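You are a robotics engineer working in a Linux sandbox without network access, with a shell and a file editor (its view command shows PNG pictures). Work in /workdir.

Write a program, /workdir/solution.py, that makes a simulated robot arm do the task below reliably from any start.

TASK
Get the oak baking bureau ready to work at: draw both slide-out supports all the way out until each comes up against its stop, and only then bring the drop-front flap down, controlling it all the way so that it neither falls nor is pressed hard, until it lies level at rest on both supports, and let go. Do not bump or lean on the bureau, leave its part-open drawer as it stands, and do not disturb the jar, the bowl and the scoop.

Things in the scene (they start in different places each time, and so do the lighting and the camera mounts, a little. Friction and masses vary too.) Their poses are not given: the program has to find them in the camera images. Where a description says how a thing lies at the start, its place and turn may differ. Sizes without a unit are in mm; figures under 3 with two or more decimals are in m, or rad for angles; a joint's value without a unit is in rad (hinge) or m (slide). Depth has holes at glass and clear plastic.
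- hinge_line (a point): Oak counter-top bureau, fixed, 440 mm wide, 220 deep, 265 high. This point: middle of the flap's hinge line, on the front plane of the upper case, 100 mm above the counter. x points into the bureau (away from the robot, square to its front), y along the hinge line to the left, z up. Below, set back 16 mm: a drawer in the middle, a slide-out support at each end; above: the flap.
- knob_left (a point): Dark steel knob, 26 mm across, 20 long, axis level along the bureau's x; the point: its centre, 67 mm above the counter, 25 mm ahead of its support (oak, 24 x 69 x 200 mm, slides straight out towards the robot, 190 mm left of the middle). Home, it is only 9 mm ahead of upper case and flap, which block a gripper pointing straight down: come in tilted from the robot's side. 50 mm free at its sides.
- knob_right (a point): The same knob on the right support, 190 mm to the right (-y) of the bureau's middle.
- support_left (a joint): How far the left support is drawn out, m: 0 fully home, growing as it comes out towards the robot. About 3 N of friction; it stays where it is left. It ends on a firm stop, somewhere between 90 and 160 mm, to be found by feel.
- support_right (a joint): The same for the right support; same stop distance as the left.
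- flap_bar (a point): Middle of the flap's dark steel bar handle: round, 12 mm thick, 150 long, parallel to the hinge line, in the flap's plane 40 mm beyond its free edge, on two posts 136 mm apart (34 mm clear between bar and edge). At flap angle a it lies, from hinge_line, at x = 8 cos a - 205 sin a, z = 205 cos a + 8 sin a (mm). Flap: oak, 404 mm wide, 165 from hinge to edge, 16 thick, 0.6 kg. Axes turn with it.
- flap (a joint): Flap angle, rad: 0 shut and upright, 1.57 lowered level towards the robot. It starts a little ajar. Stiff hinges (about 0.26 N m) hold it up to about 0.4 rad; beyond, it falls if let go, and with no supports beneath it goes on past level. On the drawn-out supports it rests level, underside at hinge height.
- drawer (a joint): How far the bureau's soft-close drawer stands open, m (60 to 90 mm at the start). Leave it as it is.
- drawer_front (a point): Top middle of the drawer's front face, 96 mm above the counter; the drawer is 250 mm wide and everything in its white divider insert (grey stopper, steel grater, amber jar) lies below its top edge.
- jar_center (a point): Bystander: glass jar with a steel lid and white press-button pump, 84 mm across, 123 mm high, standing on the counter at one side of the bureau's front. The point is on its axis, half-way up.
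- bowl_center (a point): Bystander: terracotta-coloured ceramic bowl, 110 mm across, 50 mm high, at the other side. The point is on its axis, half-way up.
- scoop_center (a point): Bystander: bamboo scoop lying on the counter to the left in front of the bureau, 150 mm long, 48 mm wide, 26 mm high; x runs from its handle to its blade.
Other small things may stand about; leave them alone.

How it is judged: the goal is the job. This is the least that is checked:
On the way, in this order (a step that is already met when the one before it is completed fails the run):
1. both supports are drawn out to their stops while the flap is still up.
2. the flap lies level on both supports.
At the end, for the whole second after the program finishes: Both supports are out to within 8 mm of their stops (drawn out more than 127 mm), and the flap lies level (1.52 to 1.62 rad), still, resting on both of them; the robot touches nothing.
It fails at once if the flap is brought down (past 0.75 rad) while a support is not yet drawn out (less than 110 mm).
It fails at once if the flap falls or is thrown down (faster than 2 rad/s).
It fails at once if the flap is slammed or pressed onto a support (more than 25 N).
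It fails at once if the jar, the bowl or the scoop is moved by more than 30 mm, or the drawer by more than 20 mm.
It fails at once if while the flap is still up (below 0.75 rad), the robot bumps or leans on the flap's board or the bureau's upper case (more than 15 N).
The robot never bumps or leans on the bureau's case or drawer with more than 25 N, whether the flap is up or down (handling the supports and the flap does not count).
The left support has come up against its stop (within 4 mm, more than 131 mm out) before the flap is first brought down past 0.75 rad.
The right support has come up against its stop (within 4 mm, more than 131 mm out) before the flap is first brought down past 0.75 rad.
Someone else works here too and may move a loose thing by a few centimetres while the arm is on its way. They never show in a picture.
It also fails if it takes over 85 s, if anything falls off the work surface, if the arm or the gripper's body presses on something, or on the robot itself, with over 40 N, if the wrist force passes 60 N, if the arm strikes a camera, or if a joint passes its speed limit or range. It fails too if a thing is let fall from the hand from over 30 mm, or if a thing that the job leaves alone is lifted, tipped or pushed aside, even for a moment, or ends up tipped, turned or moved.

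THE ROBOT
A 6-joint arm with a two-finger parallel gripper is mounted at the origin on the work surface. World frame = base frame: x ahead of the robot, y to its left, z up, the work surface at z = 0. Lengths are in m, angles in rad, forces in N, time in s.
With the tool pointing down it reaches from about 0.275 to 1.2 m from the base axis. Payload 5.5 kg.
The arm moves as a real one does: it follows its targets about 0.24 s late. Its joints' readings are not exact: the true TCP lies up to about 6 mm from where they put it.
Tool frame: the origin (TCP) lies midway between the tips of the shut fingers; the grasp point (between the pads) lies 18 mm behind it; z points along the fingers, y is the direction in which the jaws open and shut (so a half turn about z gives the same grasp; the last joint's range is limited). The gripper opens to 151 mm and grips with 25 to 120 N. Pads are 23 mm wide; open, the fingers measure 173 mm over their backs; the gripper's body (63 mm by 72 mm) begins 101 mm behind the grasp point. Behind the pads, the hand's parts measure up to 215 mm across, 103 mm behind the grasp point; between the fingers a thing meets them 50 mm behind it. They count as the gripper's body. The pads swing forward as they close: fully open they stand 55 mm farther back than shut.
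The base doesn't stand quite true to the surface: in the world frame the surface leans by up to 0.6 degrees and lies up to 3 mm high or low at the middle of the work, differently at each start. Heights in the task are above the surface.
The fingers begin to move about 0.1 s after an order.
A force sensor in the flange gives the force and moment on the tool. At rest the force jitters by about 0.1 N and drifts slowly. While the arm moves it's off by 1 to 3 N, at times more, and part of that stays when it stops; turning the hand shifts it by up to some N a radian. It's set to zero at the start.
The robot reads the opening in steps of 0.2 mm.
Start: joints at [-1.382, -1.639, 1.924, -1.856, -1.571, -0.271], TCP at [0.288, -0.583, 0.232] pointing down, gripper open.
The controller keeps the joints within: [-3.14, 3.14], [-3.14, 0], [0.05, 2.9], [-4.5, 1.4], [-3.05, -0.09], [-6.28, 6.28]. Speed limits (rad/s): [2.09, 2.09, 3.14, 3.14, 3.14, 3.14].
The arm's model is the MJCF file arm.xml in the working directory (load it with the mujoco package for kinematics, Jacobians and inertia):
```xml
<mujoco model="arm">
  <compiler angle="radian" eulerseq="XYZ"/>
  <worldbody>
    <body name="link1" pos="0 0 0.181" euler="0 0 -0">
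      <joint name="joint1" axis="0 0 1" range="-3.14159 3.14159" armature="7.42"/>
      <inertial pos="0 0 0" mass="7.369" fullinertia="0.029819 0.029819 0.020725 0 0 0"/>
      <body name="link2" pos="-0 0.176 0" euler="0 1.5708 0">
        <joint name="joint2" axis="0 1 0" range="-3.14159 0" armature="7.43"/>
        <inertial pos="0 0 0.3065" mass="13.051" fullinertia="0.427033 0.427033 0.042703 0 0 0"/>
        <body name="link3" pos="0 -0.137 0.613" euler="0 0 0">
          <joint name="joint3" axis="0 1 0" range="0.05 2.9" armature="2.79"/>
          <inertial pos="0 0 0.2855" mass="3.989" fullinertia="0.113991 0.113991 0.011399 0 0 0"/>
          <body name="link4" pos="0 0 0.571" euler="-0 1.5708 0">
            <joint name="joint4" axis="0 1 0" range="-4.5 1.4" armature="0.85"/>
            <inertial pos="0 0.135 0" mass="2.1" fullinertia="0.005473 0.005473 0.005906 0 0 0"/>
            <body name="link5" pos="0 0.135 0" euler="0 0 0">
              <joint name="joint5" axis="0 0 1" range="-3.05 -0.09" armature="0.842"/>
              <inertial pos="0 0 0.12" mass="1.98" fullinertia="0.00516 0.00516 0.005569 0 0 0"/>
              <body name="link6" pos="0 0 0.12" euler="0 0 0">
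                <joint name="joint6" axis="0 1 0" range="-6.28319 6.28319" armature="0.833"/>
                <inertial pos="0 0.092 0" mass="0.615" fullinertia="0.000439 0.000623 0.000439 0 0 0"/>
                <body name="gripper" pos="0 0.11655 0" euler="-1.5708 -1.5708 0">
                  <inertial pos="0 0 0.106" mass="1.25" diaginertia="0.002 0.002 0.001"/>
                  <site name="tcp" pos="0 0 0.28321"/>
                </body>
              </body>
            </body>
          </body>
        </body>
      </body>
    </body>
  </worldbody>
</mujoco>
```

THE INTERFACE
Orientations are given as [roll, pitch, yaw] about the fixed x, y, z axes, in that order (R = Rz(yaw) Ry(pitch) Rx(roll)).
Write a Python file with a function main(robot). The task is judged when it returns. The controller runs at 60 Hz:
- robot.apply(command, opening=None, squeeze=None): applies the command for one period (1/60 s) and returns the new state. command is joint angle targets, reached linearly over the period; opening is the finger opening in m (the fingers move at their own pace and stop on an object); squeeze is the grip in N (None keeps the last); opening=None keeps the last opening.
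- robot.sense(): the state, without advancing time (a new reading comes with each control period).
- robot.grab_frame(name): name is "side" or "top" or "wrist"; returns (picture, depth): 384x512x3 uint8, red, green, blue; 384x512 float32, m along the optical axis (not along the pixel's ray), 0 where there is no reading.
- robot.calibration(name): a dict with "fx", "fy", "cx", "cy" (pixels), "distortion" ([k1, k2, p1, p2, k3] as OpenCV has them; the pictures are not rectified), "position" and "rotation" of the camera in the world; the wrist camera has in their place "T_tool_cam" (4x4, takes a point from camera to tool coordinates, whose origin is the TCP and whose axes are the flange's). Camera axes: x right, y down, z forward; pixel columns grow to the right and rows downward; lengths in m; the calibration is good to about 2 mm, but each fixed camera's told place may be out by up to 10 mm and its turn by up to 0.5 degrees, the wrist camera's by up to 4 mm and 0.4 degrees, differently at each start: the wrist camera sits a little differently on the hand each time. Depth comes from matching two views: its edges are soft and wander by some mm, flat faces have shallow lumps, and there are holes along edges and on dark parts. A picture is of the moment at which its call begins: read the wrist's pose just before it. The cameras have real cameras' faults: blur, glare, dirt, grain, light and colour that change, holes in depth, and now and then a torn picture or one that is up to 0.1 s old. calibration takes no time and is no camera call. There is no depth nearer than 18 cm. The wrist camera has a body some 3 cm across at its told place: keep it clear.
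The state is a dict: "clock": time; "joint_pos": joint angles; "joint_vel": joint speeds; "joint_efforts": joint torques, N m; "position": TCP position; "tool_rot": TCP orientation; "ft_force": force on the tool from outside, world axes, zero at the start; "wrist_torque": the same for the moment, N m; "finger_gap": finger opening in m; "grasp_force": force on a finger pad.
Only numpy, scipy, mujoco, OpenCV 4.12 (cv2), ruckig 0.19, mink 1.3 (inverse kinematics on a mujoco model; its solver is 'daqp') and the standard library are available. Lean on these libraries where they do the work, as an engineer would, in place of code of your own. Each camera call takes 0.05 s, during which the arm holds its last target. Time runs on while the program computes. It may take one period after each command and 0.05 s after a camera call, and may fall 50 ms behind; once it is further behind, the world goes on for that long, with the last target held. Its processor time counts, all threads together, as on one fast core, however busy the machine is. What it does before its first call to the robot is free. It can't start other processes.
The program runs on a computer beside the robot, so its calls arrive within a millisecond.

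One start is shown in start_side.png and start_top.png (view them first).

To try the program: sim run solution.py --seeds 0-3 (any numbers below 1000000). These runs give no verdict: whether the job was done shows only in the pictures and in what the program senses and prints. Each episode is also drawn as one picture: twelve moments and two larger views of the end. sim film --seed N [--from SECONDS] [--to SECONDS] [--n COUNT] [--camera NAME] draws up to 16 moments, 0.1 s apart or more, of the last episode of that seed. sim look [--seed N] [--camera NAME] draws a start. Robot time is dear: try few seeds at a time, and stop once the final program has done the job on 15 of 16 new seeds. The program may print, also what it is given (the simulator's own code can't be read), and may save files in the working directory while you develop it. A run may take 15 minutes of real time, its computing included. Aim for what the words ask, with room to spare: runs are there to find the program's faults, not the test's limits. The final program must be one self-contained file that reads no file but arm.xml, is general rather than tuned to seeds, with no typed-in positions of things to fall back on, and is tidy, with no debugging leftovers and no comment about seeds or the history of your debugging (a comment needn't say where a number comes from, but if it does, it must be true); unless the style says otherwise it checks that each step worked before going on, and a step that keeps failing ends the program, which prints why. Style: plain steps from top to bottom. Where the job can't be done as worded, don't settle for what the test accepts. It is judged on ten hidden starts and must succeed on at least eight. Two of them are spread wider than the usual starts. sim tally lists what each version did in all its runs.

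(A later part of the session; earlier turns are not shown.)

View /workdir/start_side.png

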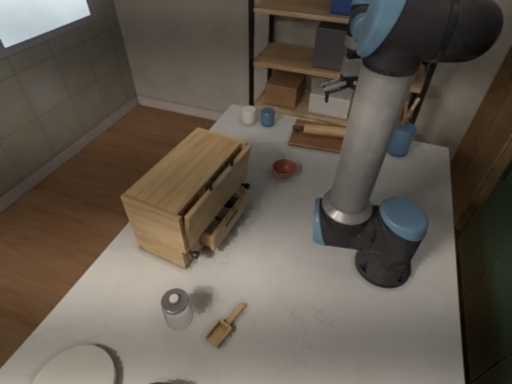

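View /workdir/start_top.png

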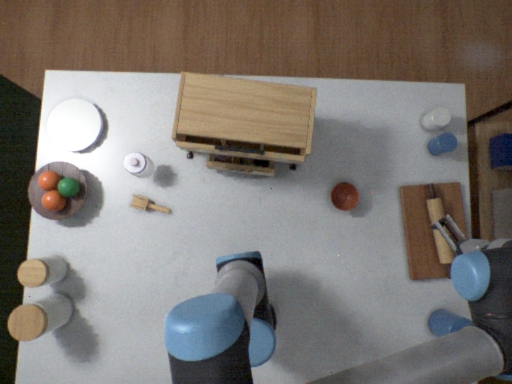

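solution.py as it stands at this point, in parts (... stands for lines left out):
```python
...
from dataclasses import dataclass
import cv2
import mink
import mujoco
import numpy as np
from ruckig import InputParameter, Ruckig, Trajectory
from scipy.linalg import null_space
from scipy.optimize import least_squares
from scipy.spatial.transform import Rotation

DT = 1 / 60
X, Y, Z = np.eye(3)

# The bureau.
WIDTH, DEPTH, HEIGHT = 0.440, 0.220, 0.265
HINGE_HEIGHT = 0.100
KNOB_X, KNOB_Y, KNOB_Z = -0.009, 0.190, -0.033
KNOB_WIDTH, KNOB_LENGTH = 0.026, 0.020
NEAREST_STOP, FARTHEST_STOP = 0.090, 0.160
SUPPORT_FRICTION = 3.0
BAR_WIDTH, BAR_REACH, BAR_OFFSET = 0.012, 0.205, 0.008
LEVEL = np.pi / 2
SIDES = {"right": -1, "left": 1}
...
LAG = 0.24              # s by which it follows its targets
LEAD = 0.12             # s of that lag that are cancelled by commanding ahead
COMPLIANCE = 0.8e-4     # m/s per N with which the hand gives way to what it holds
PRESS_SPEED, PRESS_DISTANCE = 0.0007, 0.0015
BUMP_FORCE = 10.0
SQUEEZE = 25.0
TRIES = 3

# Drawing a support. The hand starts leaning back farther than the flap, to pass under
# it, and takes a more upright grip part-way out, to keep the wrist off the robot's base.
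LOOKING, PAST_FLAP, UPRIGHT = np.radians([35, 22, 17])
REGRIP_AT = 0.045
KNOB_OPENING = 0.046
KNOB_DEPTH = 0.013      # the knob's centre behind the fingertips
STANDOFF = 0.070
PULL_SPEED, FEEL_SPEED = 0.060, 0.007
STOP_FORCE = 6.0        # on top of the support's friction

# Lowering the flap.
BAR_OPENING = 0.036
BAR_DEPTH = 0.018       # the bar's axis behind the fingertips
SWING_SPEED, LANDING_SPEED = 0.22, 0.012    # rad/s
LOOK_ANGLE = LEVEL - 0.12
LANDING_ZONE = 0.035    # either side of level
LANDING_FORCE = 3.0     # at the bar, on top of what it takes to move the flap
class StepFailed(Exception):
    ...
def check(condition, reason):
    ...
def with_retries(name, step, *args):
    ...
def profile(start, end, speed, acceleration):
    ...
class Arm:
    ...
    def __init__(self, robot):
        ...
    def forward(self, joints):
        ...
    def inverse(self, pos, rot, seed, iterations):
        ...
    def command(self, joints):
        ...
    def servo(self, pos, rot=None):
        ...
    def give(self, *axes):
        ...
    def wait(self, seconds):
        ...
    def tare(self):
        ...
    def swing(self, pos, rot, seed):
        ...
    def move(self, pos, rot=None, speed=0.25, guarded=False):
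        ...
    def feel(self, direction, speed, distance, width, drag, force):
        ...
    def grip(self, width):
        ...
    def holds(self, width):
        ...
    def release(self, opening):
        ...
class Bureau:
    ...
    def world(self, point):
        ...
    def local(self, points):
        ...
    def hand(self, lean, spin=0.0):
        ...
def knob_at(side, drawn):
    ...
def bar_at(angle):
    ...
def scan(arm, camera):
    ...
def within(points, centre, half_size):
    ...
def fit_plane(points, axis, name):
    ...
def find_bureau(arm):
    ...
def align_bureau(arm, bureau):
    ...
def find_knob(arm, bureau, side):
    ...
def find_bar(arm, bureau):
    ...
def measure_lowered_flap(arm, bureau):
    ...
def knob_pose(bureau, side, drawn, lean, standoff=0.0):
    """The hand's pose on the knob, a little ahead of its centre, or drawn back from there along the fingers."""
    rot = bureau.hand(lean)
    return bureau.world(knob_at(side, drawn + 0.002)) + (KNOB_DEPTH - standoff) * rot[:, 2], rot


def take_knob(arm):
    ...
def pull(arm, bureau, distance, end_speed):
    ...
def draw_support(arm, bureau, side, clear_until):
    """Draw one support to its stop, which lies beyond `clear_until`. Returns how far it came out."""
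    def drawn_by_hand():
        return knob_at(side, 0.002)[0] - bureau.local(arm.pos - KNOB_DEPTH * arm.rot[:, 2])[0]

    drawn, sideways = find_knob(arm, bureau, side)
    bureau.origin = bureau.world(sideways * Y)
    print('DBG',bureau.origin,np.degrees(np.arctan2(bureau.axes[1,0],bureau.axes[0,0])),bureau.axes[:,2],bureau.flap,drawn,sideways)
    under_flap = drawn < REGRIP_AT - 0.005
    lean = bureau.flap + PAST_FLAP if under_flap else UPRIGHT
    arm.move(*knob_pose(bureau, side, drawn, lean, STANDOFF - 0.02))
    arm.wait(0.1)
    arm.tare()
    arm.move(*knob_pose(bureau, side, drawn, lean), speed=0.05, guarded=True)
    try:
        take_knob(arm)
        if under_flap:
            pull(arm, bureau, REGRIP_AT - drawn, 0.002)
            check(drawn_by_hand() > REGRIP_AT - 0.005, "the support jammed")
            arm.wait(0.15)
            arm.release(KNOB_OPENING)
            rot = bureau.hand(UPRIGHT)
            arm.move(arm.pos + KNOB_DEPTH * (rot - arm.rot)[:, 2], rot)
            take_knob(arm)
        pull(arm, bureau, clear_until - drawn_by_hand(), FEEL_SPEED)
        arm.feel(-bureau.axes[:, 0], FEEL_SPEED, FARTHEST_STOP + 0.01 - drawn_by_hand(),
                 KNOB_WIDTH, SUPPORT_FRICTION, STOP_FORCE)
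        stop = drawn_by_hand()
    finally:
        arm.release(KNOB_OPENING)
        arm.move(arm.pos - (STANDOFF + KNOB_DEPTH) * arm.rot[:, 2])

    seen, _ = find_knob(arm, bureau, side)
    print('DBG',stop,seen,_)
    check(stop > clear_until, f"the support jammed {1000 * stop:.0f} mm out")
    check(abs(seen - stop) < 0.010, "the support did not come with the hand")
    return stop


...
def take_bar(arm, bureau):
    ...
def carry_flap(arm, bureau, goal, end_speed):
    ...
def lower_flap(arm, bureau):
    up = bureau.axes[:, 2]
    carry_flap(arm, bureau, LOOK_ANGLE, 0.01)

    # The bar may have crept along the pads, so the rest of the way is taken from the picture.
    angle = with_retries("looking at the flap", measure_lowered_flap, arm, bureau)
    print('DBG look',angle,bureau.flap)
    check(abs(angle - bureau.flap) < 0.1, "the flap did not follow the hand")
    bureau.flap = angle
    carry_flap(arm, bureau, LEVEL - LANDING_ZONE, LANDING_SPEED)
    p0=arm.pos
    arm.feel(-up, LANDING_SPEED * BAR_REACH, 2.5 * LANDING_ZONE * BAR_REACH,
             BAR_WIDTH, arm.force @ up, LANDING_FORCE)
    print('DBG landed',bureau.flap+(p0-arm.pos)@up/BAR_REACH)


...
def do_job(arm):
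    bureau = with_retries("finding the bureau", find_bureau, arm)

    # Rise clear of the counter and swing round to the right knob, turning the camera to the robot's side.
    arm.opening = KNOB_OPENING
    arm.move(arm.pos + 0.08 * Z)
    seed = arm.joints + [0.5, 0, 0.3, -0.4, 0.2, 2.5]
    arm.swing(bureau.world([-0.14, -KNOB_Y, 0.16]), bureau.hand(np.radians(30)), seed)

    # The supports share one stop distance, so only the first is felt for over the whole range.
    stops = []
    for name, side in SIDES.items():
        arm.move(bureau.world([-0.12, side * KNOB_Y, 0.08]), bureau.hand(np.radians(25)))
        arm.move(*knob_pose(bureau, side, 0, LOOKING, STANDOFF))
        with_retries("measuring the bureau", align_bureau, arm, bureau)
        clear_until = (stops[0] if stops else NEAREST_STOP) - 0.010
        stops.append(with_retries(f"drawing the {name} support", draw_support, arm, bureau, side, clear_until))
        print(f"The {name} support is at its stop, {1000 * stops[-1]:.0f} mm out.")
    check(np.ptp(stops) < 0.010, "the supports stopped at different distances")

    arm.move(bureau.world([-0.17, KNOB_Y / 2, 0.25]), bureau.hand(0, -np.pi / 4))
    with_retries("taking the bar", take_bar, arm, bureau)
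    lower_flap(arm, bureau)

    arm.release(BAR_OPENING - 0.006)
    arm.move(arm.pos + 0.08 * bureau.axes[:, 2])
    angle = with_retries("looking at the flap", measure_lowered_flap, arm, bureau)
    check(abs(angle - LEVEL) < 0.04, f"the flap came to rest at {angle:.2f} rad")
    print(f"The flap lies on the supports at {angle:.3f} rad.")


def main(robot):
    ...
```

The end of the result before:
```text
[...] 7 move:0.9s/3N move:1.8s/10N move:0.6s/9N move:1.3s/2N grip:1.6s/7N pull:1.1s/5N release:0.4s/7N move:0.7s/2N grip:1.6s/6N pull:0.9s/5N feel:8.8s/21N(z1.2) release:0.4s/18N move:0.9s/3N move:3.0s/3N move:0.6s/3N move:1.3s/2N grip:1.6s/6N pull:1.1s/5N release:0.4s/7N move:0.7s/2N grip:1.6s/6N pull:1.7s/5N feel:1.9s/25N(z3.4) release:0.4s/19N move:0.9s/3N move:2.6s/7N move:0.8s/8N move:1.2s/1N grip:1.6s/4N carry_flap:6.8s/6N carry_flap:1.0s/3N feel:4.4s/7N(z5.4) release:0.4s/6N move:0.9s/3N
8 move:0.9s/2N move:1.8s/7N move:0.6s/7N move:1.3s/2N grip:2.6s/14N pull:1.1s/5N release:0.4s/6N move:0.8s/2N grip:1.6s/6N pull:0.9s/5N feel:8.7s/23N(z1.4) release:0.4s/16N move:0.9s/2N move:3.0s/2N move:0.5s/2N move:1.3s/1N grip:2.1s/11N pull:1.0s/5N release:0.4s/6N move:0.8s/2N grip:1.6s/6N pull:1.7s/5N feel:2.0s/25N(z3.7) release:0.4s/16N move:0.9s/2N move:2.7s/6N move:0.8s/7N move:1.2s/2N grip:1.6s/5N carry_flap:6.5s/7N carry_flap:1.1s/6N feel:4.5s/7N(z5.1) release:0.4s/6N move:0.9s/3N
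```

```bash
cd /workdir; cat > dev/mos.py <<'E'
import pickle,cv2,numpy as np,sys
rows=[]
for i in sys.argv[1:]:
    log,fr=pickle.load(open(f'dev/run{i}.pkl','rb')); r=[]
    for k in (2,3,5,6,7,8):
        (im,_)=fr[3*k][1]; dp=np.median([fr[3*k+j][1][1] for j in range(3)],0)
        dv=cv2.applyColorMap((np.clip((dp-.2)/(.25),0,1)*255).astype(np.uint8),cv2.COLORMAP_TURBO); dv[dp==0]=0
        sl=(slice(90,240),slice(170,330))
        r+= [im[sl][...,::-1],dv[sl]]
    rows.append(np.hstack(r))
    F=np.array([l[2]['ft_force'] for l in log[:400]]); print(i,F[::25].round(0).tolist())
cv2.imwrite('dev/v.png',np.vstack(rows))
E
python dev/mos.py 4 5 6 7 8
```

View /workdir/dev/v.png

View /workdir/pics/film_17_5.png

```text
4 [[0.0, -0.0, -0.0], [-0.0, -0.0, 0.0], [-0.0, -0.0, -2.0], [0.0, -0.0, -0.0], [-0.0, -3.0, -0.0], [1.0, -2.0, 0.0], [0.0, -2.0, -3.0], [-1.0, -3.0, -1.0], [-1.0, -4.0, -0.0], [-1.0, -3.0, -0.0], [-2.0, -5.0, 0.0], [-0.0, -3.0, -1.0], [-1.0, -3.0, 0.0], [-1.0, -2.0, -0.0], [0.0, -3.0, 0.0], [-1.0, -3.0, 0.0]]
5 [[0.0, 0.0, -0.0], [-0.0, 0.0, 0.0], [-1.0, -0.0, -1.0], [0.0, -1.0, 0.0], [1.0, -1.0, 0.0], [1.0, -1.0, 0.0], [2.0, -2.0, 1.0], [1.0, -4.0, 0.0], [1.0, -4.0, 2.0], [2.0, -4.0, 1.0], [2.0, -4.0, 3.0], [0.0, -3.0, -1.0], [0.0, -3.0, 1.0], [0.0, -4.0, 1.0], [1.0, -4.0, 1.0], [1.0, -4.0, 1.0]]
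6 [[-0.0, -0.0, 0.0], [-0.0, -0.0, -0.0], [1.0, 1.0, -0.0], [1.0, 0.0, -0.0], [1.0, 0.0, -1.0], [-1.0, 4.0, -0.0], [1.0, 7.0, -1.0], [3.0, 9.0, -1.0], [3.0, 7.0, 1.0], [3.0, 6.0, -1.0], [1.0, 6.0, 1.0], [3.0, 7.0, -0.0], [2.0, 7.0, -1.0], [2.0, 7.0, -1.0], [2.0, 7.0, -1.0], [2.0, 6.0, -0.0]]
7 [[-0.0, -0.0, -0.0], [0.0, 0.0, 0.0], [0.0, 0.0, -0.0], [-0.0, 0.0, 1.0], [0.0, -1.0, -0.0], [3.0, -3.0, 1.0], [2.0, -9.0, 3.0], [2.0, -7.0, 2.0], [0.0, -9.0, 3.0], [2.0, -8.0, 2.0], [1.0, -9.0, 2.0], [2.0, -8.0, 1.0], [1.0, -9.0, 2.0], [1.0, -9.0, 2.0], [2.0, -9.0, 2.0], [1.0, -8.0, 2.0]]
8 [[-0.0, 0.0, -0.0], [-0.0, -0.0, -0.0], [-0.0, -1.0, -1.0], [-0.0, 0.0, 0.0], [1.0, -0.0, -1.0], [-1.0, -1.0, -0.0], [0.0, -5.0, -0.0], [-3.0, -3.0, -1.0], [-4.0, -3.0, 1.0], [-3.0, -4.0, -1.0], [-4.0, -5.0, 1.0], [-4.0, -4.0, -0.0], [-4.0, -4.0, 0.0], [-4.0, -4.0, 0.0], [-4.0, -5.0, 0.0], [-4.0, -4.0, -0.0]]
```

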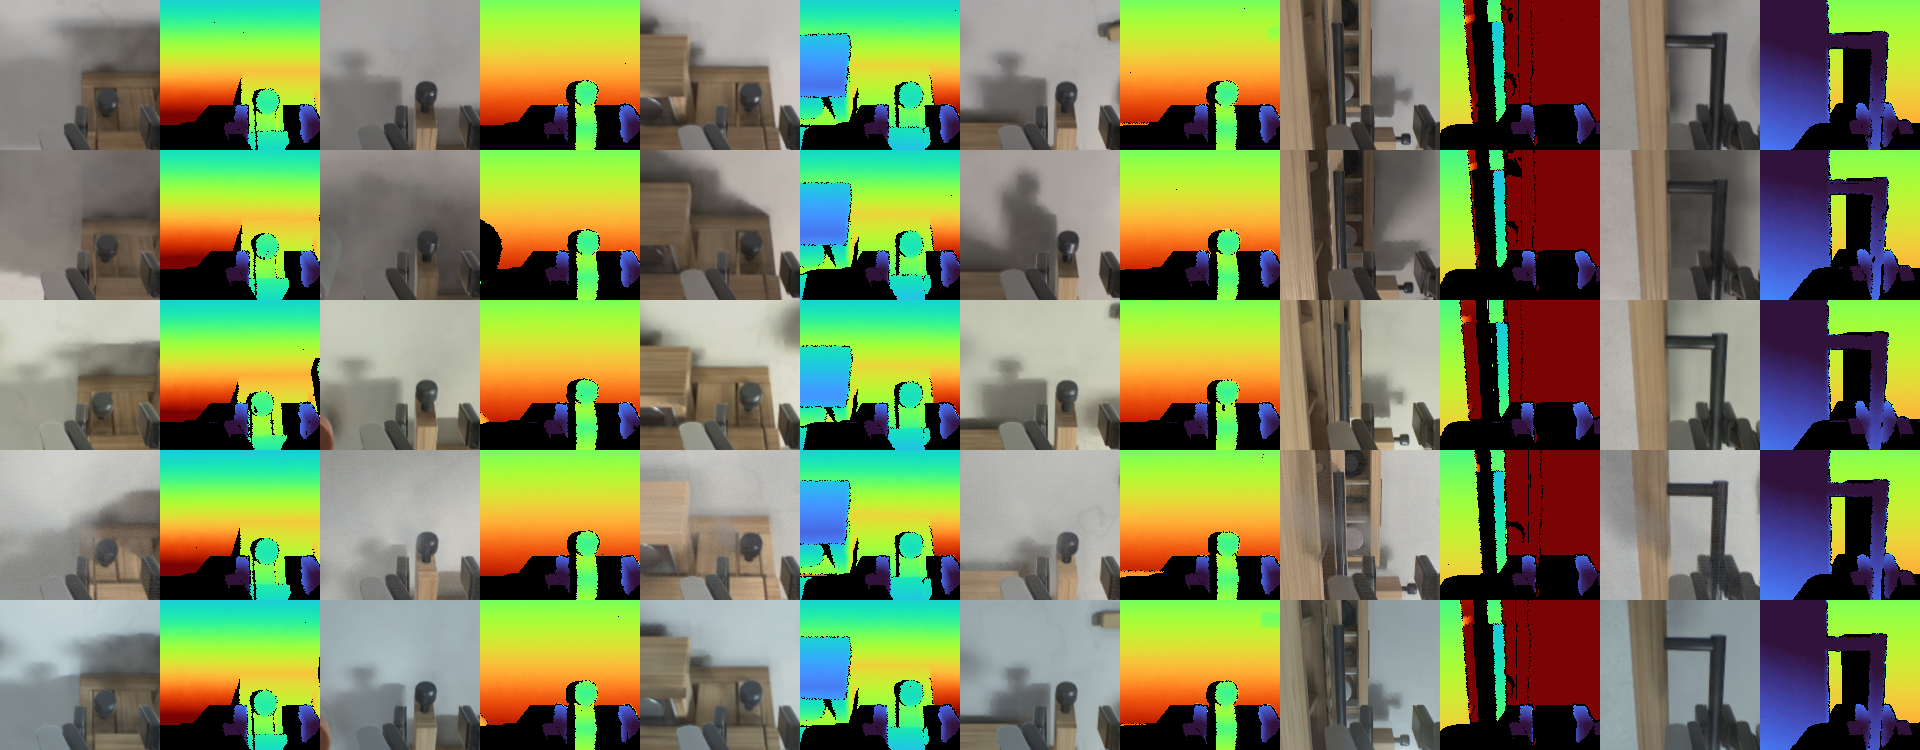

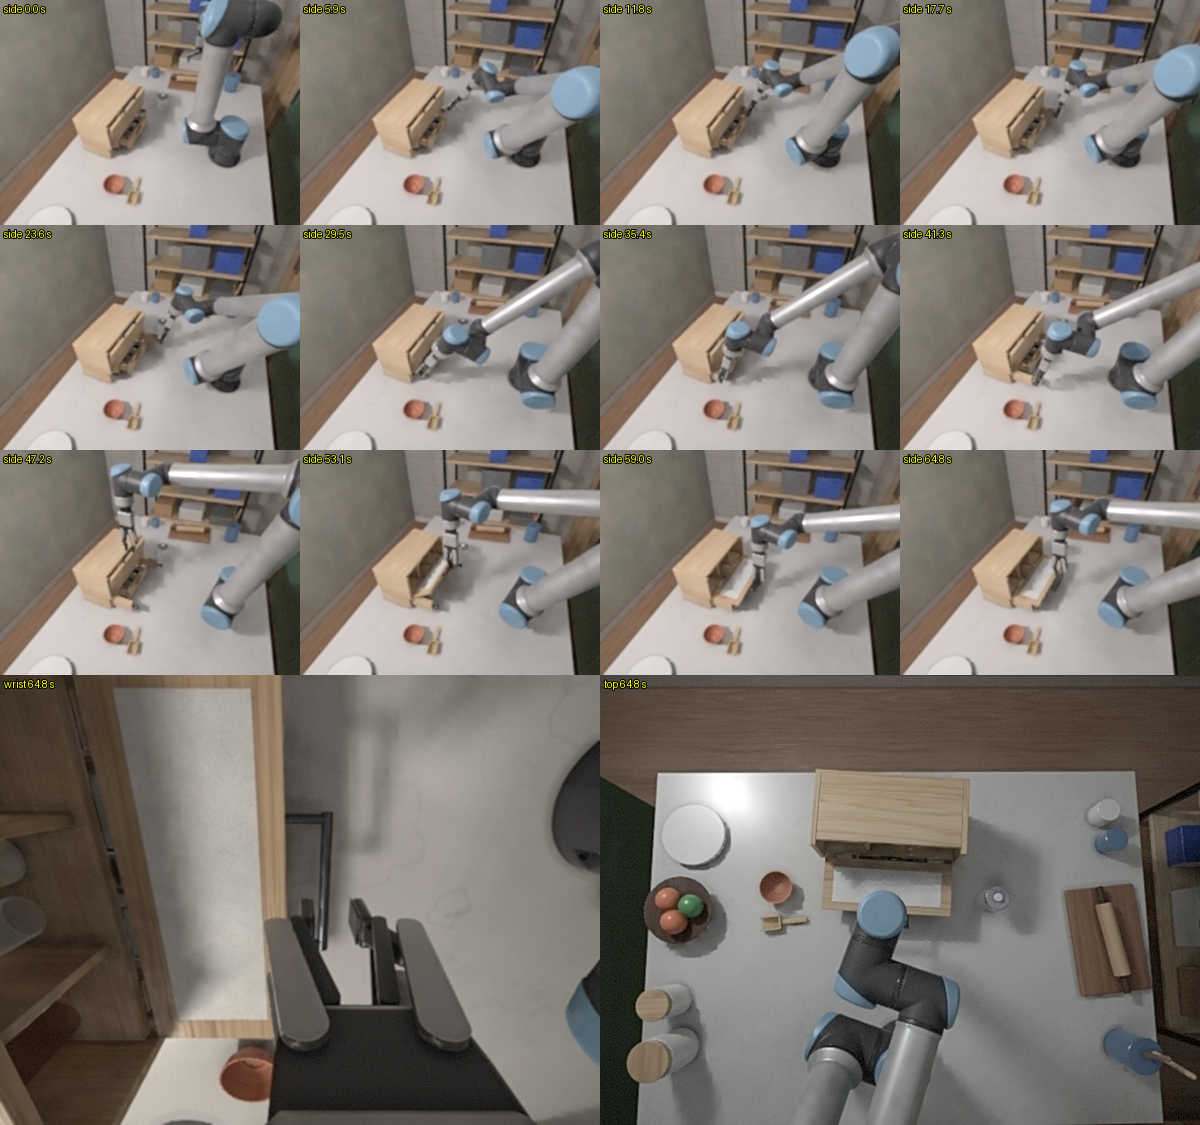

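```bash
cd /workdir; python - <<'E'
s=open('solution.py').read()
s=''.join(l for l in s.splitlines(True) if "DBG" not in l and l.strip()!='p0=arm.pos')
def rep(a,b):
    global s
    assert s.count(a)==1,a
    s=s.replace(a,b)
rep("""        arm.move(*knob_pose(bureau, side, 0, LOOKING, STANDOFF))
""","""        arm.move(bureau.world([-0.045, side * KNOB_Y, 0.03]), bureau.hand(LOOKING))
""")
rep("X, Y, Z = np.eye(3)","_, Y, Z = np.eye(3)")
rep("""    return knob_at""","""    return knob_at""") if False else None
s=s.replace("drawn + 0.002","drawn + KNOB_AHEAD").replace("knob_at(side, 0.002)","knob_at(side, KNOB_AHEAD)")
rep("KNOB_DEPTH = 0.013      # the knob's centre behind the fingertips\n","KNOB_AHEAD = 0.002      # the grip lies this far ahead of the knob's centre\nKNOB_DEPTH = 0.013      # and this far behind the fingertips\n")
rep('''"""The hand's pose on the knob, a little ahead of its centre, or drawn back from there along the fingers."""''','''"""The hand's pose on the knob, or `standoff` back from there along the fingers."""''')
rep("STANDOFF = 0.070\n","APPROACH, RETREAT = 0.050, 0.083\n")
rep("STANDOFF - 0.02","APPROACH"); rep("(STANDOFF + KNOB_DEPTH)","RETREAT")
open('solution.py','w').write(s)
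E
cat solution.py
```

```text
"""Draw out both supports of the baking bureau, then lower its flap onto them.

The bureau's frame has its origin in the middle of the hinge line, x into the
bureau, y to the left and z up. Lengths are in m, angles in rad, forces in N.
"""
from dataclasses import dataclass

import cv2
import mink
import mujoco
import numpy as np
from ruckig import InputParameter, Ruckig, Trajectory
from scipy.linalg import null_space
from scipy.optimize import least_squares
from scipy.spatial.transform import Rotation

DT = 1 / 60
_, Y, Z = np.eye(3)

# The bureau.
WIDTH, DEPTH, HEIGHT = 0.440, 0.220, 0.265
HINGE_HEIGHT = 0.100
KNOB_X, KNOB_Y, KNOB_Z = -0.009, 0.190, -0.033
KNOB_WIDTH, KNOB_LENGTH = 0.026, 0.020
NEAREST_STOP, FARTHEST_STOP = 0.090, 0.160
SUPPORT_FRICTION = 3.0
BAR_WIDTH, BAR_REACH, BAR_OFFSET = 0.012, 0.205, 0.008
LEVEL = np.pi / 2
SIDES = {"right": -1, "left": 1}

# The arm.
LAG = 0.24              # s by which it follows its targets
LEAD = 0.12             # s of that lag that are cancelled by commanding ahead
COMPLIANCE = 0.8e-4     # m/s per N with which the hand gives way to what it holds
PRESS_SPEED, PRESS_DISTANCE = 0.0007, 0.0015
BUMP_FORCE = 10.0
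SQUEEZE = 25.0
TRIES = 3

# Drawing a support. The hand starts leaning back farther than the flap, to pass under
# it, and takes a more upright grip part-way out, to keep the wrist off the robot's base.
LOOKING, PAST_FLAP, UPRIGHT = np.radians([35, 22, 17])
REGRIP_AT = 0.045
KNOB_OPENING = 0.046
KNOB_AHEAD = 0.002      # the grip lies this far ahead of the knob's centre
KNOB_DEPTH = 0.013      # and this far behind the fingertips
APPROACH, RETREAT = 0.050, 0.083
PULL_SPEED, FEEL_SPEED = 0.060, 0.007
STOP_FORCE = 6.0        # on top of the support's friction

# Lowering the flap.
BAR_OPENING = 0.036
BAR_DEPTH = 0.018       # the bar's axis behind the fingertips
SWING_SPEED, LANDING_SPEED = 0.22, 0.012    # rad/s
LOOK_ANGLE = LEVEL - 0.12
LANDING_ZONE = 0.035    # either side of level
LANDING_FORCE = 3.0     # at the bar, on top of what it takes to move the flap


class StepFailed(Exception):
    """A step did not work; the message says why."""


def check(condition, reason):
    if not condition:
        raise StepFailed(reason)


def with_retries(name, step, *args):
    for _ in range(TRIES):
        try:
            return step(*args)
        except StepFailed as failure:
            print(f"{name}: {failure}")
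    raise StepFailed(f"{name} failed {TRIES} times")


# ---------------------------------------------------------------- the arm

def profile(start, end, speed, acceleration):
    """Jerk-limited positions from start to end, one for each control period."""
    request = InputParameter(len(start))
    request.current_position, request.target_position = list(start), list(end)
    request.max_velocity, request.max_acceleration = list(speed), list(acceleration)
    request.max_jerk = [8 * a for a in acceleration]
    path = Trajectory(len(start))
    Ruckig(len(start)).calculate(request, path)
    times = np.arange(DT, path.duration + DT, DT).clip(max=path.duration)
    return [np.array(path.at_time(t)[0]) for t in times]


class Arm:
    """Drives the TCP. `pos` and `rot` are its target, `force` the smoothed, tared wrist force."""

    def __init__(self, robot):
        self.robot = robot
        self.model = mujoco.MjModel.from_xml_path("arm.xml")
        self.kinematics = mink.Configuration(self.model)
        self.task = mink.FrameTask("tcp", "site", position_cost=1.0, orientation_cost=0.3)
        self.limits = [mink.ConfigurationLimit(self.model)]
        self.state = robot.sense()
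        self.joints = np.array(self.state["joint_pos"])
        self.pos, self.rot = self.forward(self.joints)
        self.opening = self.state["finger_gap"]
        self.bias, self.force = np.zeros(3), np.zeros(3)

    def forward(self, joints):
        self.kinematics.update(joints)
        pose = self.kinematics.get_transform_frame_to_world("tcp", "site")
        return pose.translation().copy(), pose.rotation().as_matrix()

    def inverse(self, pos, rot, seed, iterations):
        self.kinematics.update(seed)
        self.task.set_target(mink.SE3.from_rotation_and_translation(mink.SO3.from_matrix(rot), pos))
        for _ in range(iterations):
            velocity = mink.solve_ik(self.kinematics, [self.task], DT, "daqp", 1e-6, limits=self.limits)
            self.kinematics.integrate_inplace(velocity, DT)
        joints = self.kinematics.q
        check(np.linalg.norm(self.forward(joints)[0] - pos) < 0.003, "the pose is out of reach")
        return joints

    def command(self, joints):
        ahead = joints + LEAD * (joints - self.joints) / DT
        self.joints = joints
        self.state = self.robot.apply(ahead, opening=self.opening, squeeze=SQUEEZE)
        self.force += 0.4 * (self.state["ft_force"] - self.bias - self.force)

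    def servo(self, pos, rot=None):
        """One control period towards a nearby pose."""
        rot = self.rot if rot is None else rot
        self.command(self.inverse(pos, rot, self.joints, 2))
        self.pos, self.rot = pos, rot

    def give(self, *axes):
        """This period's share of yielding to the force along the axes."""
        return sum(axis * (axis @ self.force) for axis in axes) * COMPLIANCE * DT

    def wait(self, seconds):
        for _ in range(round(seconds / DT)):
            self.command(self.joints)

    def tare(self):
        readings = []
        for _ in range(10):
            self.wait(DT)
            readings.append(self.state["ft_force"])
        self.bias, self.force = np.mean(readings, axis=0), np.zeros(3)

    def swing(self, pos, rot, seed):
        """Move in joint space to the pose's solution nearest the seed."""
        goal = self.inverse(pos, rot, seed, 40)
        for joints in profile(self.joints, goal, [1.2, 1.2, 1.5, 1.8, 1.8, 2.2], [2.5, 2.5, 3, 4, 4, 5]):
            self.command(joints)
        self.pos, self.rot = pos, rot

    def move(self, pos, rot=None, speed=0.25, guarded=False):
        """Move in a straight line. A guarded move backs off and fails if the hand meets anything."""
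        start, start_rot = self.pos, self.rot
        turn = Rotation.from_matrix((start_rot if rot is None else rot) @ start_rot.T).as_rotvec()
        seconds = max(np.linalg.norm(pos - start) / speed, np.linalg.norm(turn) / 1.2, 0.05)
        ramp = 0.15 + speed
        for (share,) in profile([0], [1], [1 / seconds], [1 / (seconds * ramp)]):
            self.servo(start + share * (pos - start), Rotation.from_rotvec(share * turn).as_matrix() @ start_rot)
            if guarded and np.linalg.norm(self.force) > BUMP_FORCE:
                self.move(start, start_rot)
                raise StepFailed("the hand met something on its way")

    def feel(self, direction, speed, distance, width, drag, force):
        """Creep along `direction`, holding a part of the given width, until it rests against
        something that bears `force` more than the running `drag`. Gives way across the direction."""
        start = self.pos
        across = null_space(direction[None]).T
        while (self.pos - start) @ direction < distance:
            check(self.holds(width), "the part slipped from the fingers")
            self.servo(self.pos + speed * DT * direction + self.give(*across))
            extra = -self.force @ direction - drag
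            if extra < 0.6 * force:
                drag += 0.02 * extra
                continue
            # Take back what the arm still lags by, then press slowly to see whether the resistance is firm.
            self.servo(self.pos - (LAG - LEAD) * speed * direction)
            self.wait(0.25)
            for _ in range(round(PRESS_DISTANCE / PRESS_SPEED / DT)):
                if -self.force @ direction - drag > force:
                    return
                self.servo(self.pos + PRESS_SPEED * DT * direction)
        raise StepFailed("nothing was met to rest against")

    def grip(self, width):
        """Close slowly on a part of the given width, pausing while one finger pushes the hand over."""
        _, jaws, fingers = self.rot.T
        self.wait(0.15)
        self.tare()
        self.opening = min(self.opening, width + 0.012)
        for _ in range(round(4 / DT)):
            if abs(self.force @ jaws) < 4:
                self.opening -= 0.018 * DT
            self.servo(self.pos + 3 * self.give(jaws) + self.give(fingers))
            if self.opening < width - 0.006:
                break
        self.opening = 0.0
        for _ in range(15):
            self.servo(self.pos + self.give(jaws, fingers))

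    def holds(self, width):
        return abs(self.state["finger_gap"] - width) < 0.005 and self.state["grasp_force"] > 0.3 * SQUEEZE

    def release(self, opening):
        self.opening = opening
        self.wait(0.4)


# ---------------------------------------------------------------- seeing

@dataclass
class Bureau:
    """Where the bureau stands, and the angle of its flap."""
    origin: np.ndarray
    axes: np.ndarray
    flap: float = 0.0

    def world(self, point):
        return self.origin + self.axes @ point

    def local(self, points):
        return (points - self.origin) @ self.axes

    def hand(self, lean, spin=0.0):
        """Fingers down and leaning into the bureau; unspun, the jaws lie along the
        hinge and the camera is on the robot's side."""
        return self.axes @ Rotation.from_euler("YZ", [np.pi - lean, spin]).as_matrix()


def knob_at(side, drawn):
    return np.array([KNOB_X - drawn, side * KNOB_Y, KNOB_Z])


def bar_at(angle):
    return Rotation.from_euler("y", -angle).apply([BAR_OFFSET, 0, BAR_REACH])


def scan(arm, camera):
    """World points from the median of three depth pictures, without the smeared edges."""
    arm.wait(0.35)
    state, lens = arm.robot.sense(), arm.robot.calibration(camera)
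    depth = np.median([arm.robot.grab_frame(camera)[1] for _ in range(3)], axis=0).astype(np.float32)
    step = cv2.morphologyEx(depth, cv2.MORPH_GRADIENT, np.ones((3, 3), np.uint8))
    rows, columns = np.nonzero((depth > 0) & (step < 0.035 * depth))
    matrix = np.array([[lens["fx"], 0, lens["cx"]], [0, lens["fy"], lens["cy"]], [0, 0, 1]])
    pixels = np.column_stack([columns, rows]).astype(np.float32)[:, None]
    rays = cv2.undistortPoints(pixels, matrix, np.asarray(lens["distortion"]))[:, 0]
    points = np.column_stack([rays, np.ones(len(rays))]) * depth[rows, columns, None]
    if camera != "wrist":
        return Rotation.from_euler("xyz", lens["rotation"]).apply(points) + lens["position"]
    mount = np.asarray(lens["T_tool_cam"])
    points = points @ mount[:3, :3].T + mount[:3, 3]
    fingers = (np.abs(points[:, 0]) < 0.03) & (np.abs(points[:, 1]) < 0.06) & (points[:, 2] < 0.01)
    return Rotation.from_euler("xyz", state["tool_rot"]).apply(points[~fingers]) + state["position"]


def within(points, centre, half_size):
    return points[(np.abs(points - centre) < half_size).all(axis=1)]


def fit_plane(points, axis, name):
    """The plane normal @ p = offset through most of the points, its normal roughly along `axis`."""
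    check(len(points) > 300, f"{name} is not in view")
    points = points[::1 + len(points) // 3000]
    terms = points.copy()
    terms[:, axis] = 1
    start = np.linalg.lstsq(terms, points[:, axis], rcond=None)[0]
    fit = least_squares(lambda c: terms @ c - points[:, axis], start, lambda c: terms, loss="cauchy", f_scale=0.002)
    check(np.median(np.abs(fit.fun)) < 0.004, f"{name} does not look flat")
    normal = -fit.x
    normal[axis] = 1
    return normal / np.linalg.norm(normal), fit.x[axis] / np.linalg.norm(normal)


def find_bureau(arm):
    """Rough pose from the top camera: the rectangle at the height of the bureau's top."""
    points = within(scan(arm, "top"), [0.7, 0, 0.15], [0.5, 0.7, 0.2])
    up, counter = fit_plane(points[np.abs(points[:, 2]) < 0.035], 2, "the counter")
    top = points[np.abs(points @ up - counter - HEIGHT) < 0.012, :2]
    check(len(top) > 1000, "nothing has the bureau's height")
    cells = ((top - top.min(axis=0)) / 0.005).astype(int)
    grid = np.zeros(cells.max(axis=0) + 1, np.uint8)
    grid[tuple(cells.T)] = 1
    grid = cv2.morphologyEx(grid, cv2.MORPH_CLOSE, np.ones((3, 3), np.uint8))
    grid = cv2.morphologyEx(grid, cv2.MORPH_OPEN, np.ones((7, 7), np.uint8))
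    count, labels, stats, _ = cv2.connectedComponentsWithStats(grid)
    check(count > 1, "nothing has the bureau's size")
    top = top[labels[tuple(cells.T)] == 1 + stats[1:, cv2.CC_STAT_AREA].argmax()]
    _, size, degrees = cv2.minAreaRect(top.astype(np.float32))
    check(abs(max(size) - WIDTH) < 0.04 and abs(min(size) - DEPTH) < 0.06, "the top has the wrong size")
    yaw = np.radians((degrees + (90 if size[0] > size[1] else 0) + 90) % 180 - 90)
    axes = Rotation.from_euler("z", yaw).as_matrix()
    low, high = np.percentile(top @ axes[:2, :2], [0.5, 99.5], axis=0)
    return Bureau(axes @ [high[0] - DEPTH, (low[1] + high[1]) / 2, HINGE_HEIGHT], axes)


def align_bureau(arm, bureau):
    """Refine the pose and the flap's angle: the flap's face meets hinge height along the hinge line."""
    local = bureau.local(scan(arm, "wrist"))
    up, counter = fit_plane(within(local, [-0.1, 0, -HINGE_HEIGHT], [0.1, 0.3, 0.025]), 2, "the counter")
    face, offset = fit_plane(within(local, [-0.03, 0, 0.085], [0.06, 0.18, 0.055]), 0, "the flap")
    along = np.cross(up, face)
    along /= np.linalg.norm(along)
    hinge = np.linalg.solve([up, face, along], [counter + HINGE_HEIGHT, offset, 0])
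    check(np.linalg.norm(hinge) < 0.04 and along[1] > np.cos(0.1), "the bureau is not where it was seen")
    bureau.origin = bureau.world(hinge)
    bureau.axes = bureau.axes @ np.column_stack([np.cross(along, up), along, up])
    bureau.flap = np.arcsin(face @ up)


def find_knob(arm, bureau, side):
    """How far the knob is drawn out, and how far to the left of its expected line it lies."""
    lane = within(bureau.local(scan(arm, "wrist")), knob_at(side, 0.08), [0.11, 0.035, 0.015])
    check(len(lane) > 100, "the knob is not in view")
    knob = lane[lane[:, 0] < np.percentile(lane[:, 0], 4) + 0.8 * KNOB_LENGTH]
    low, high = np.percentile(knob[:, 1], [2, 98])
    check(abs(high - low - KNOB_WIDTH) < 0.010, "what was seen is not knob-sized")
    front = np.percentile(knob[:, 0], 25)
    return KNOB_X - KNOB_LENGTH / 2 - front, (low + high) / 2 - side * KNOB_Y


def find_bar(arm, bureau):
    """The middle of the bar in the bureau's frame, from a circle fitted to its cross-section."""
    expected = bar_at(bureau.flap)
    section = within(bureau.local(scan(arm, "wrist")), expected, [0.025, 0.05, 0.02])[:, ::2]
    check(len(section) > 60, "the bar is not in view")
    start = np.median(section, axis=0) - [0, BAR_WIDTH / 2]
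    fit = least_squares(lambda c: np.linalg.norm(section - c, axis=1) - BAR_WIDTH / 2, start,
                        loss="cauchy", f_scale=0.001)
    check(np.median(np.abs(fit.fun)) < 0.002, "what was seen is not bar-shaped")
    return np.array([fit.x[0], 0, fit.x[1]])


def measure_lowered_flap(arm, bureau):
    """The angle of the nearly level flap, from its inner face against the counter in the same picture."""
    local = bureau.local(scan(arm, "wrist"))
    up, _ = fit_plane(within(local, [-0.15, 0, -HINGE_HEIGHT], [0.2, 0.3, 0.012]), 2, "the counter")
    face, _ = fit_plane(within(local, [-0.09, 0, 0.025], [0.06, 0.18, 0.03]), 2, "the flap")
    return LEVEL - np.arcsin(face[0]) + np.arcsin(up[0])


# ---------------------------------------------------------------- the supports

def knob_pose(bureau, side, drawn, lean, standoff=0.0):
    """The hand's pose on the knob, or `standoff` back from there along the fingers."""
    rot = bureau.hand(lean)
    return bureau.world(knob_at(side, drawn + KNOB_AHEAD)) + (KNOB_DEPTH - standoff) * rot[:, 2], rot


def take_knob(arm):
    arm.grip(KNOB_WIDTH)
    check(arm.holds(KNOB_WIDTH), "the fingers missed the knob")


def pull(arm, bureau, distance, end_speed):
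    """Pull the held knob out by `distance`, giving way sideways; ends early if it is held back."""
    inward, left, up = bureau.axes.T
    speed = 0.0
    while distance > 0:
        check(arm.holds(KNOB_WIDTH), "the knob slipped from the fingers")
        if arm.force @ inward > SUPPORT_FRICTION + BUMP_FORCE:
            arm.servo(arm.pos + (LAG - LEAD) * speed * inward)
            arm.wait(0.3)
            return
        speed = min(PULL_SPEED, speed + 0.15 * DT, np.sqrt(end_speed ** 2 + 0.3 * distance))
        distance -= speed * DT
        arm.servo(arm.pos - speed * DT * inward + arm.give(left, up))


def draw_support(arm, bureau, side, clear_until):
    """Draw one support to its stop, which lies beyond `clear_until`. Returns how far it came out."""
    def drawn_by_hand():
        return knob_at(side, KNOB_AHEAD)[0] - bureau.local(arm.pos - KNOB_DEPTH * arm.rot[:, 2])[0]

    drawn, sideways = find_knob(arm, bureau, side)
    bureau.origin = bureau.world(sideways * Y)
    under_flap = drawn < REGRIP_AT - 0.005
    lean = bureau.flap + PAST_FLAP if under_flap else UPRIGHT
    arm.move(*knob_pose(bureau, side, drawn, lean, APPROACH))
    arm.wait(0.1)
    arm.tare()
    arm.move(*knob_pose(bureau, side, drawn, lean), speed=0.05, guarded=True)
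    try:
        take_knob(arm)
        if under_flap:
            pull(arm, bureau, REGRIP_AT - drawn, 0.002)
            check(drawn_by_hand() > REGRIP_AT - 0.005, "the support jammed")
            arm.wait(0.15)
            arm.release(KNOB_OPENING)
            rot = bureau.hand(UPRIGHT)
            arm.move(arm.pos + KNOB_DEPTH * (rot - arm.rot)[:, 2], rot)
            take_knob(arm)
        pull(arm, bureau, clear_until - drawn_by_hand(), FEEL_SPEED)
        arm.feel(-bureau.axes[:, 0], FEEL_SPEED, FARTHEST_STOP + 0.01 - drawn_by_hand(),
                 KNOB_WIDTH, SUPPORT_FRICTION, STOP_FORCE)
        stop = drawn_by_hand()
    finally:
        arm.release(KNOB_OPENING)
        arm.move(arm.pos - RETREAT * arm.rot[:, 2])

    seen, _ = find_knob(arm, bureau, side)
    check(stop > clear_until, f"the support jammed {1000 * stop:.0f} mm out")
    check(abs(seen - stop) < 0.010, "the support did not come with the hand")
    return stop


# ---------------------------------------------------------------- the flap

def take_bar(arm, bureau):
    """Grip the middle of the bar from straight above, the jaws across it."""
    up = bureau.axes[:, 2]
    arm.opening = BAR_OPENING
    arm.move(bureau.world(bar_at(bureau.flap) + [-0.05, 0, 0.06]), bureau.hand(0, -np.pi / 2))
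    bar = find_bar(arm, bureau)
    bureau.origin = bureau.world(bar - bar_at(bureau.flap))
    grasp = bureau.world(bar_at(bureau.flap)) - BAR_DEPTH * up
    arm.move(grasp + 0.045 * up)
    arm.wait(0.1)
    arm.tare()
    arm.move(grasp, speed=0.05, guarded=True)
    arm.grip(BAR_WIDTH)
    if not arm.holds(BAR_WIDTH):
        arm.release(BAR_OPENING)
        arm.move(grasp + 0.06 * up)
        raise StepFailed("the fingers missed the bar")


def carry_flap(arm, bureau, goal, end_speed):
    """Carry the bar round the hinge to the flap angle `goal`, letting it turn between the pads."""
    speed = 0.0
    while bureau.flap < goal:
        check(arm.holds(BAR_WIDTH), "the bar slipped from the fingers")
        check(np.linalg.norm(arm.force) < 3 * BUMP_FORCE, "the flap is held back")
        speed = min(SWING_SPEED, speed + 0.3 * DT, np.sqrt(end_speed ** 2 + 0.5 * (goal - bureau.flap)))
        bar = bureau.axes @ bar_at(bureau.flap)
        bureau.flap += speed * DT
        arc = bureau.axes @ bar_at(bureau.flap) - bar
        arm.servo(arm.pos + arc + arm.give(bar / BAR_REACH, bureau.axes[:, 1]))


def lower_flap(arm, bureau):
    up = bureau.axes[:, 2]
    carry_flap(arm, bureau, LOOK_ANGLE, 0.01)

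    # The bar may have crept along the pads, so the rest of the way is taken from the picture.
    angle = with_retries("looking at the flap", measure_lowered_flap, arm, bureau)
    check(abs(angle - bureau.flap) < 0.1, "the flap did not follow the hand")
    bureau.flap = angle
    carry_flap(arm, bureau, LEVEL - LANDING_ZONE, LANDING_SPEED)
    arm.feel(-up, LANDING_SPEED * BAR_REACH, 2.5 * LANDING_ZONE * BAR_REACH,
             BAR_WIDTH, arm.force @ up, LANDING_FORCE)


# ---------------------------------------------------------------- the job

def do_job(arm):
    bureau = with_retries("finding the bureau", find_bureau, arm)

    # Rise clear of the counter and swing round to the right knob, turning the camera to the robot's side.
    arm.opening = KNOB_OPENING
    arm.move(arm.pos + 0.08 * Z)
    seed = arm.joints + [0.5, 0, 0.3, -0.4, 0.2, 2.5]
    arm.swing(bureau.world([-0.14, -KNOB_Y, 0.16]), bureau.hand(np.radians(30)), seed)

    # The supports share one stop distance, so only the first is felt for over the whole range.
    stops = []
    for name, side in SIDES.items():
        arm.move(bureau.world([-0.12, side * KNOB_Y, 0.08]), bureau.hand(np.radians(25)))
        arm.move(bureau.world([-0.045, side * KNOB_Y, 0.03]), bureau.hand(LOOKING))
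        with_retries("measuring the bureau", align_bureau, arm, bureau)
        clear_until = (stops[0] if stops else NEAREST_STOP) - 0.010
        stops.append(with_retries(f"drawing the {name} support", draw_support, arm, bureau, side, clear_until))
        print(f"The {name} support is at its stop, {1000 * stops[-1]:.0f} mm out.")
    check(np.ptp(stops) < 0.010, "the supports stopped at different distances")

    arm.move(bureau.world([-0.17, KNOB_Y / 2, 0.25]), bureau.hand(0, -np.pi / 4))
    with_retries("taking the bar", take_bar, arm, bureau)
    lower_flap(arm, bureau)

    arm.release(BAR_OPENING - 0.006)
    arm.move(arm.pos + 0.08 * bureau.axes[:, 2])
    angle = with_retries("looking at the flap", measure_lowered_flap, arm, bureau)
    check(abs(angle - LEVEL) < 0.04, f"the flap came to rest at {angle:.2f} rad")
    print(f"The flap lies on the supports at {angle:.3f} rad.")


def main(robot):
    try:
        do_job(Arm(robot))
    except StepFailed as failure:
        print(f"Stopped: {failure}")
```

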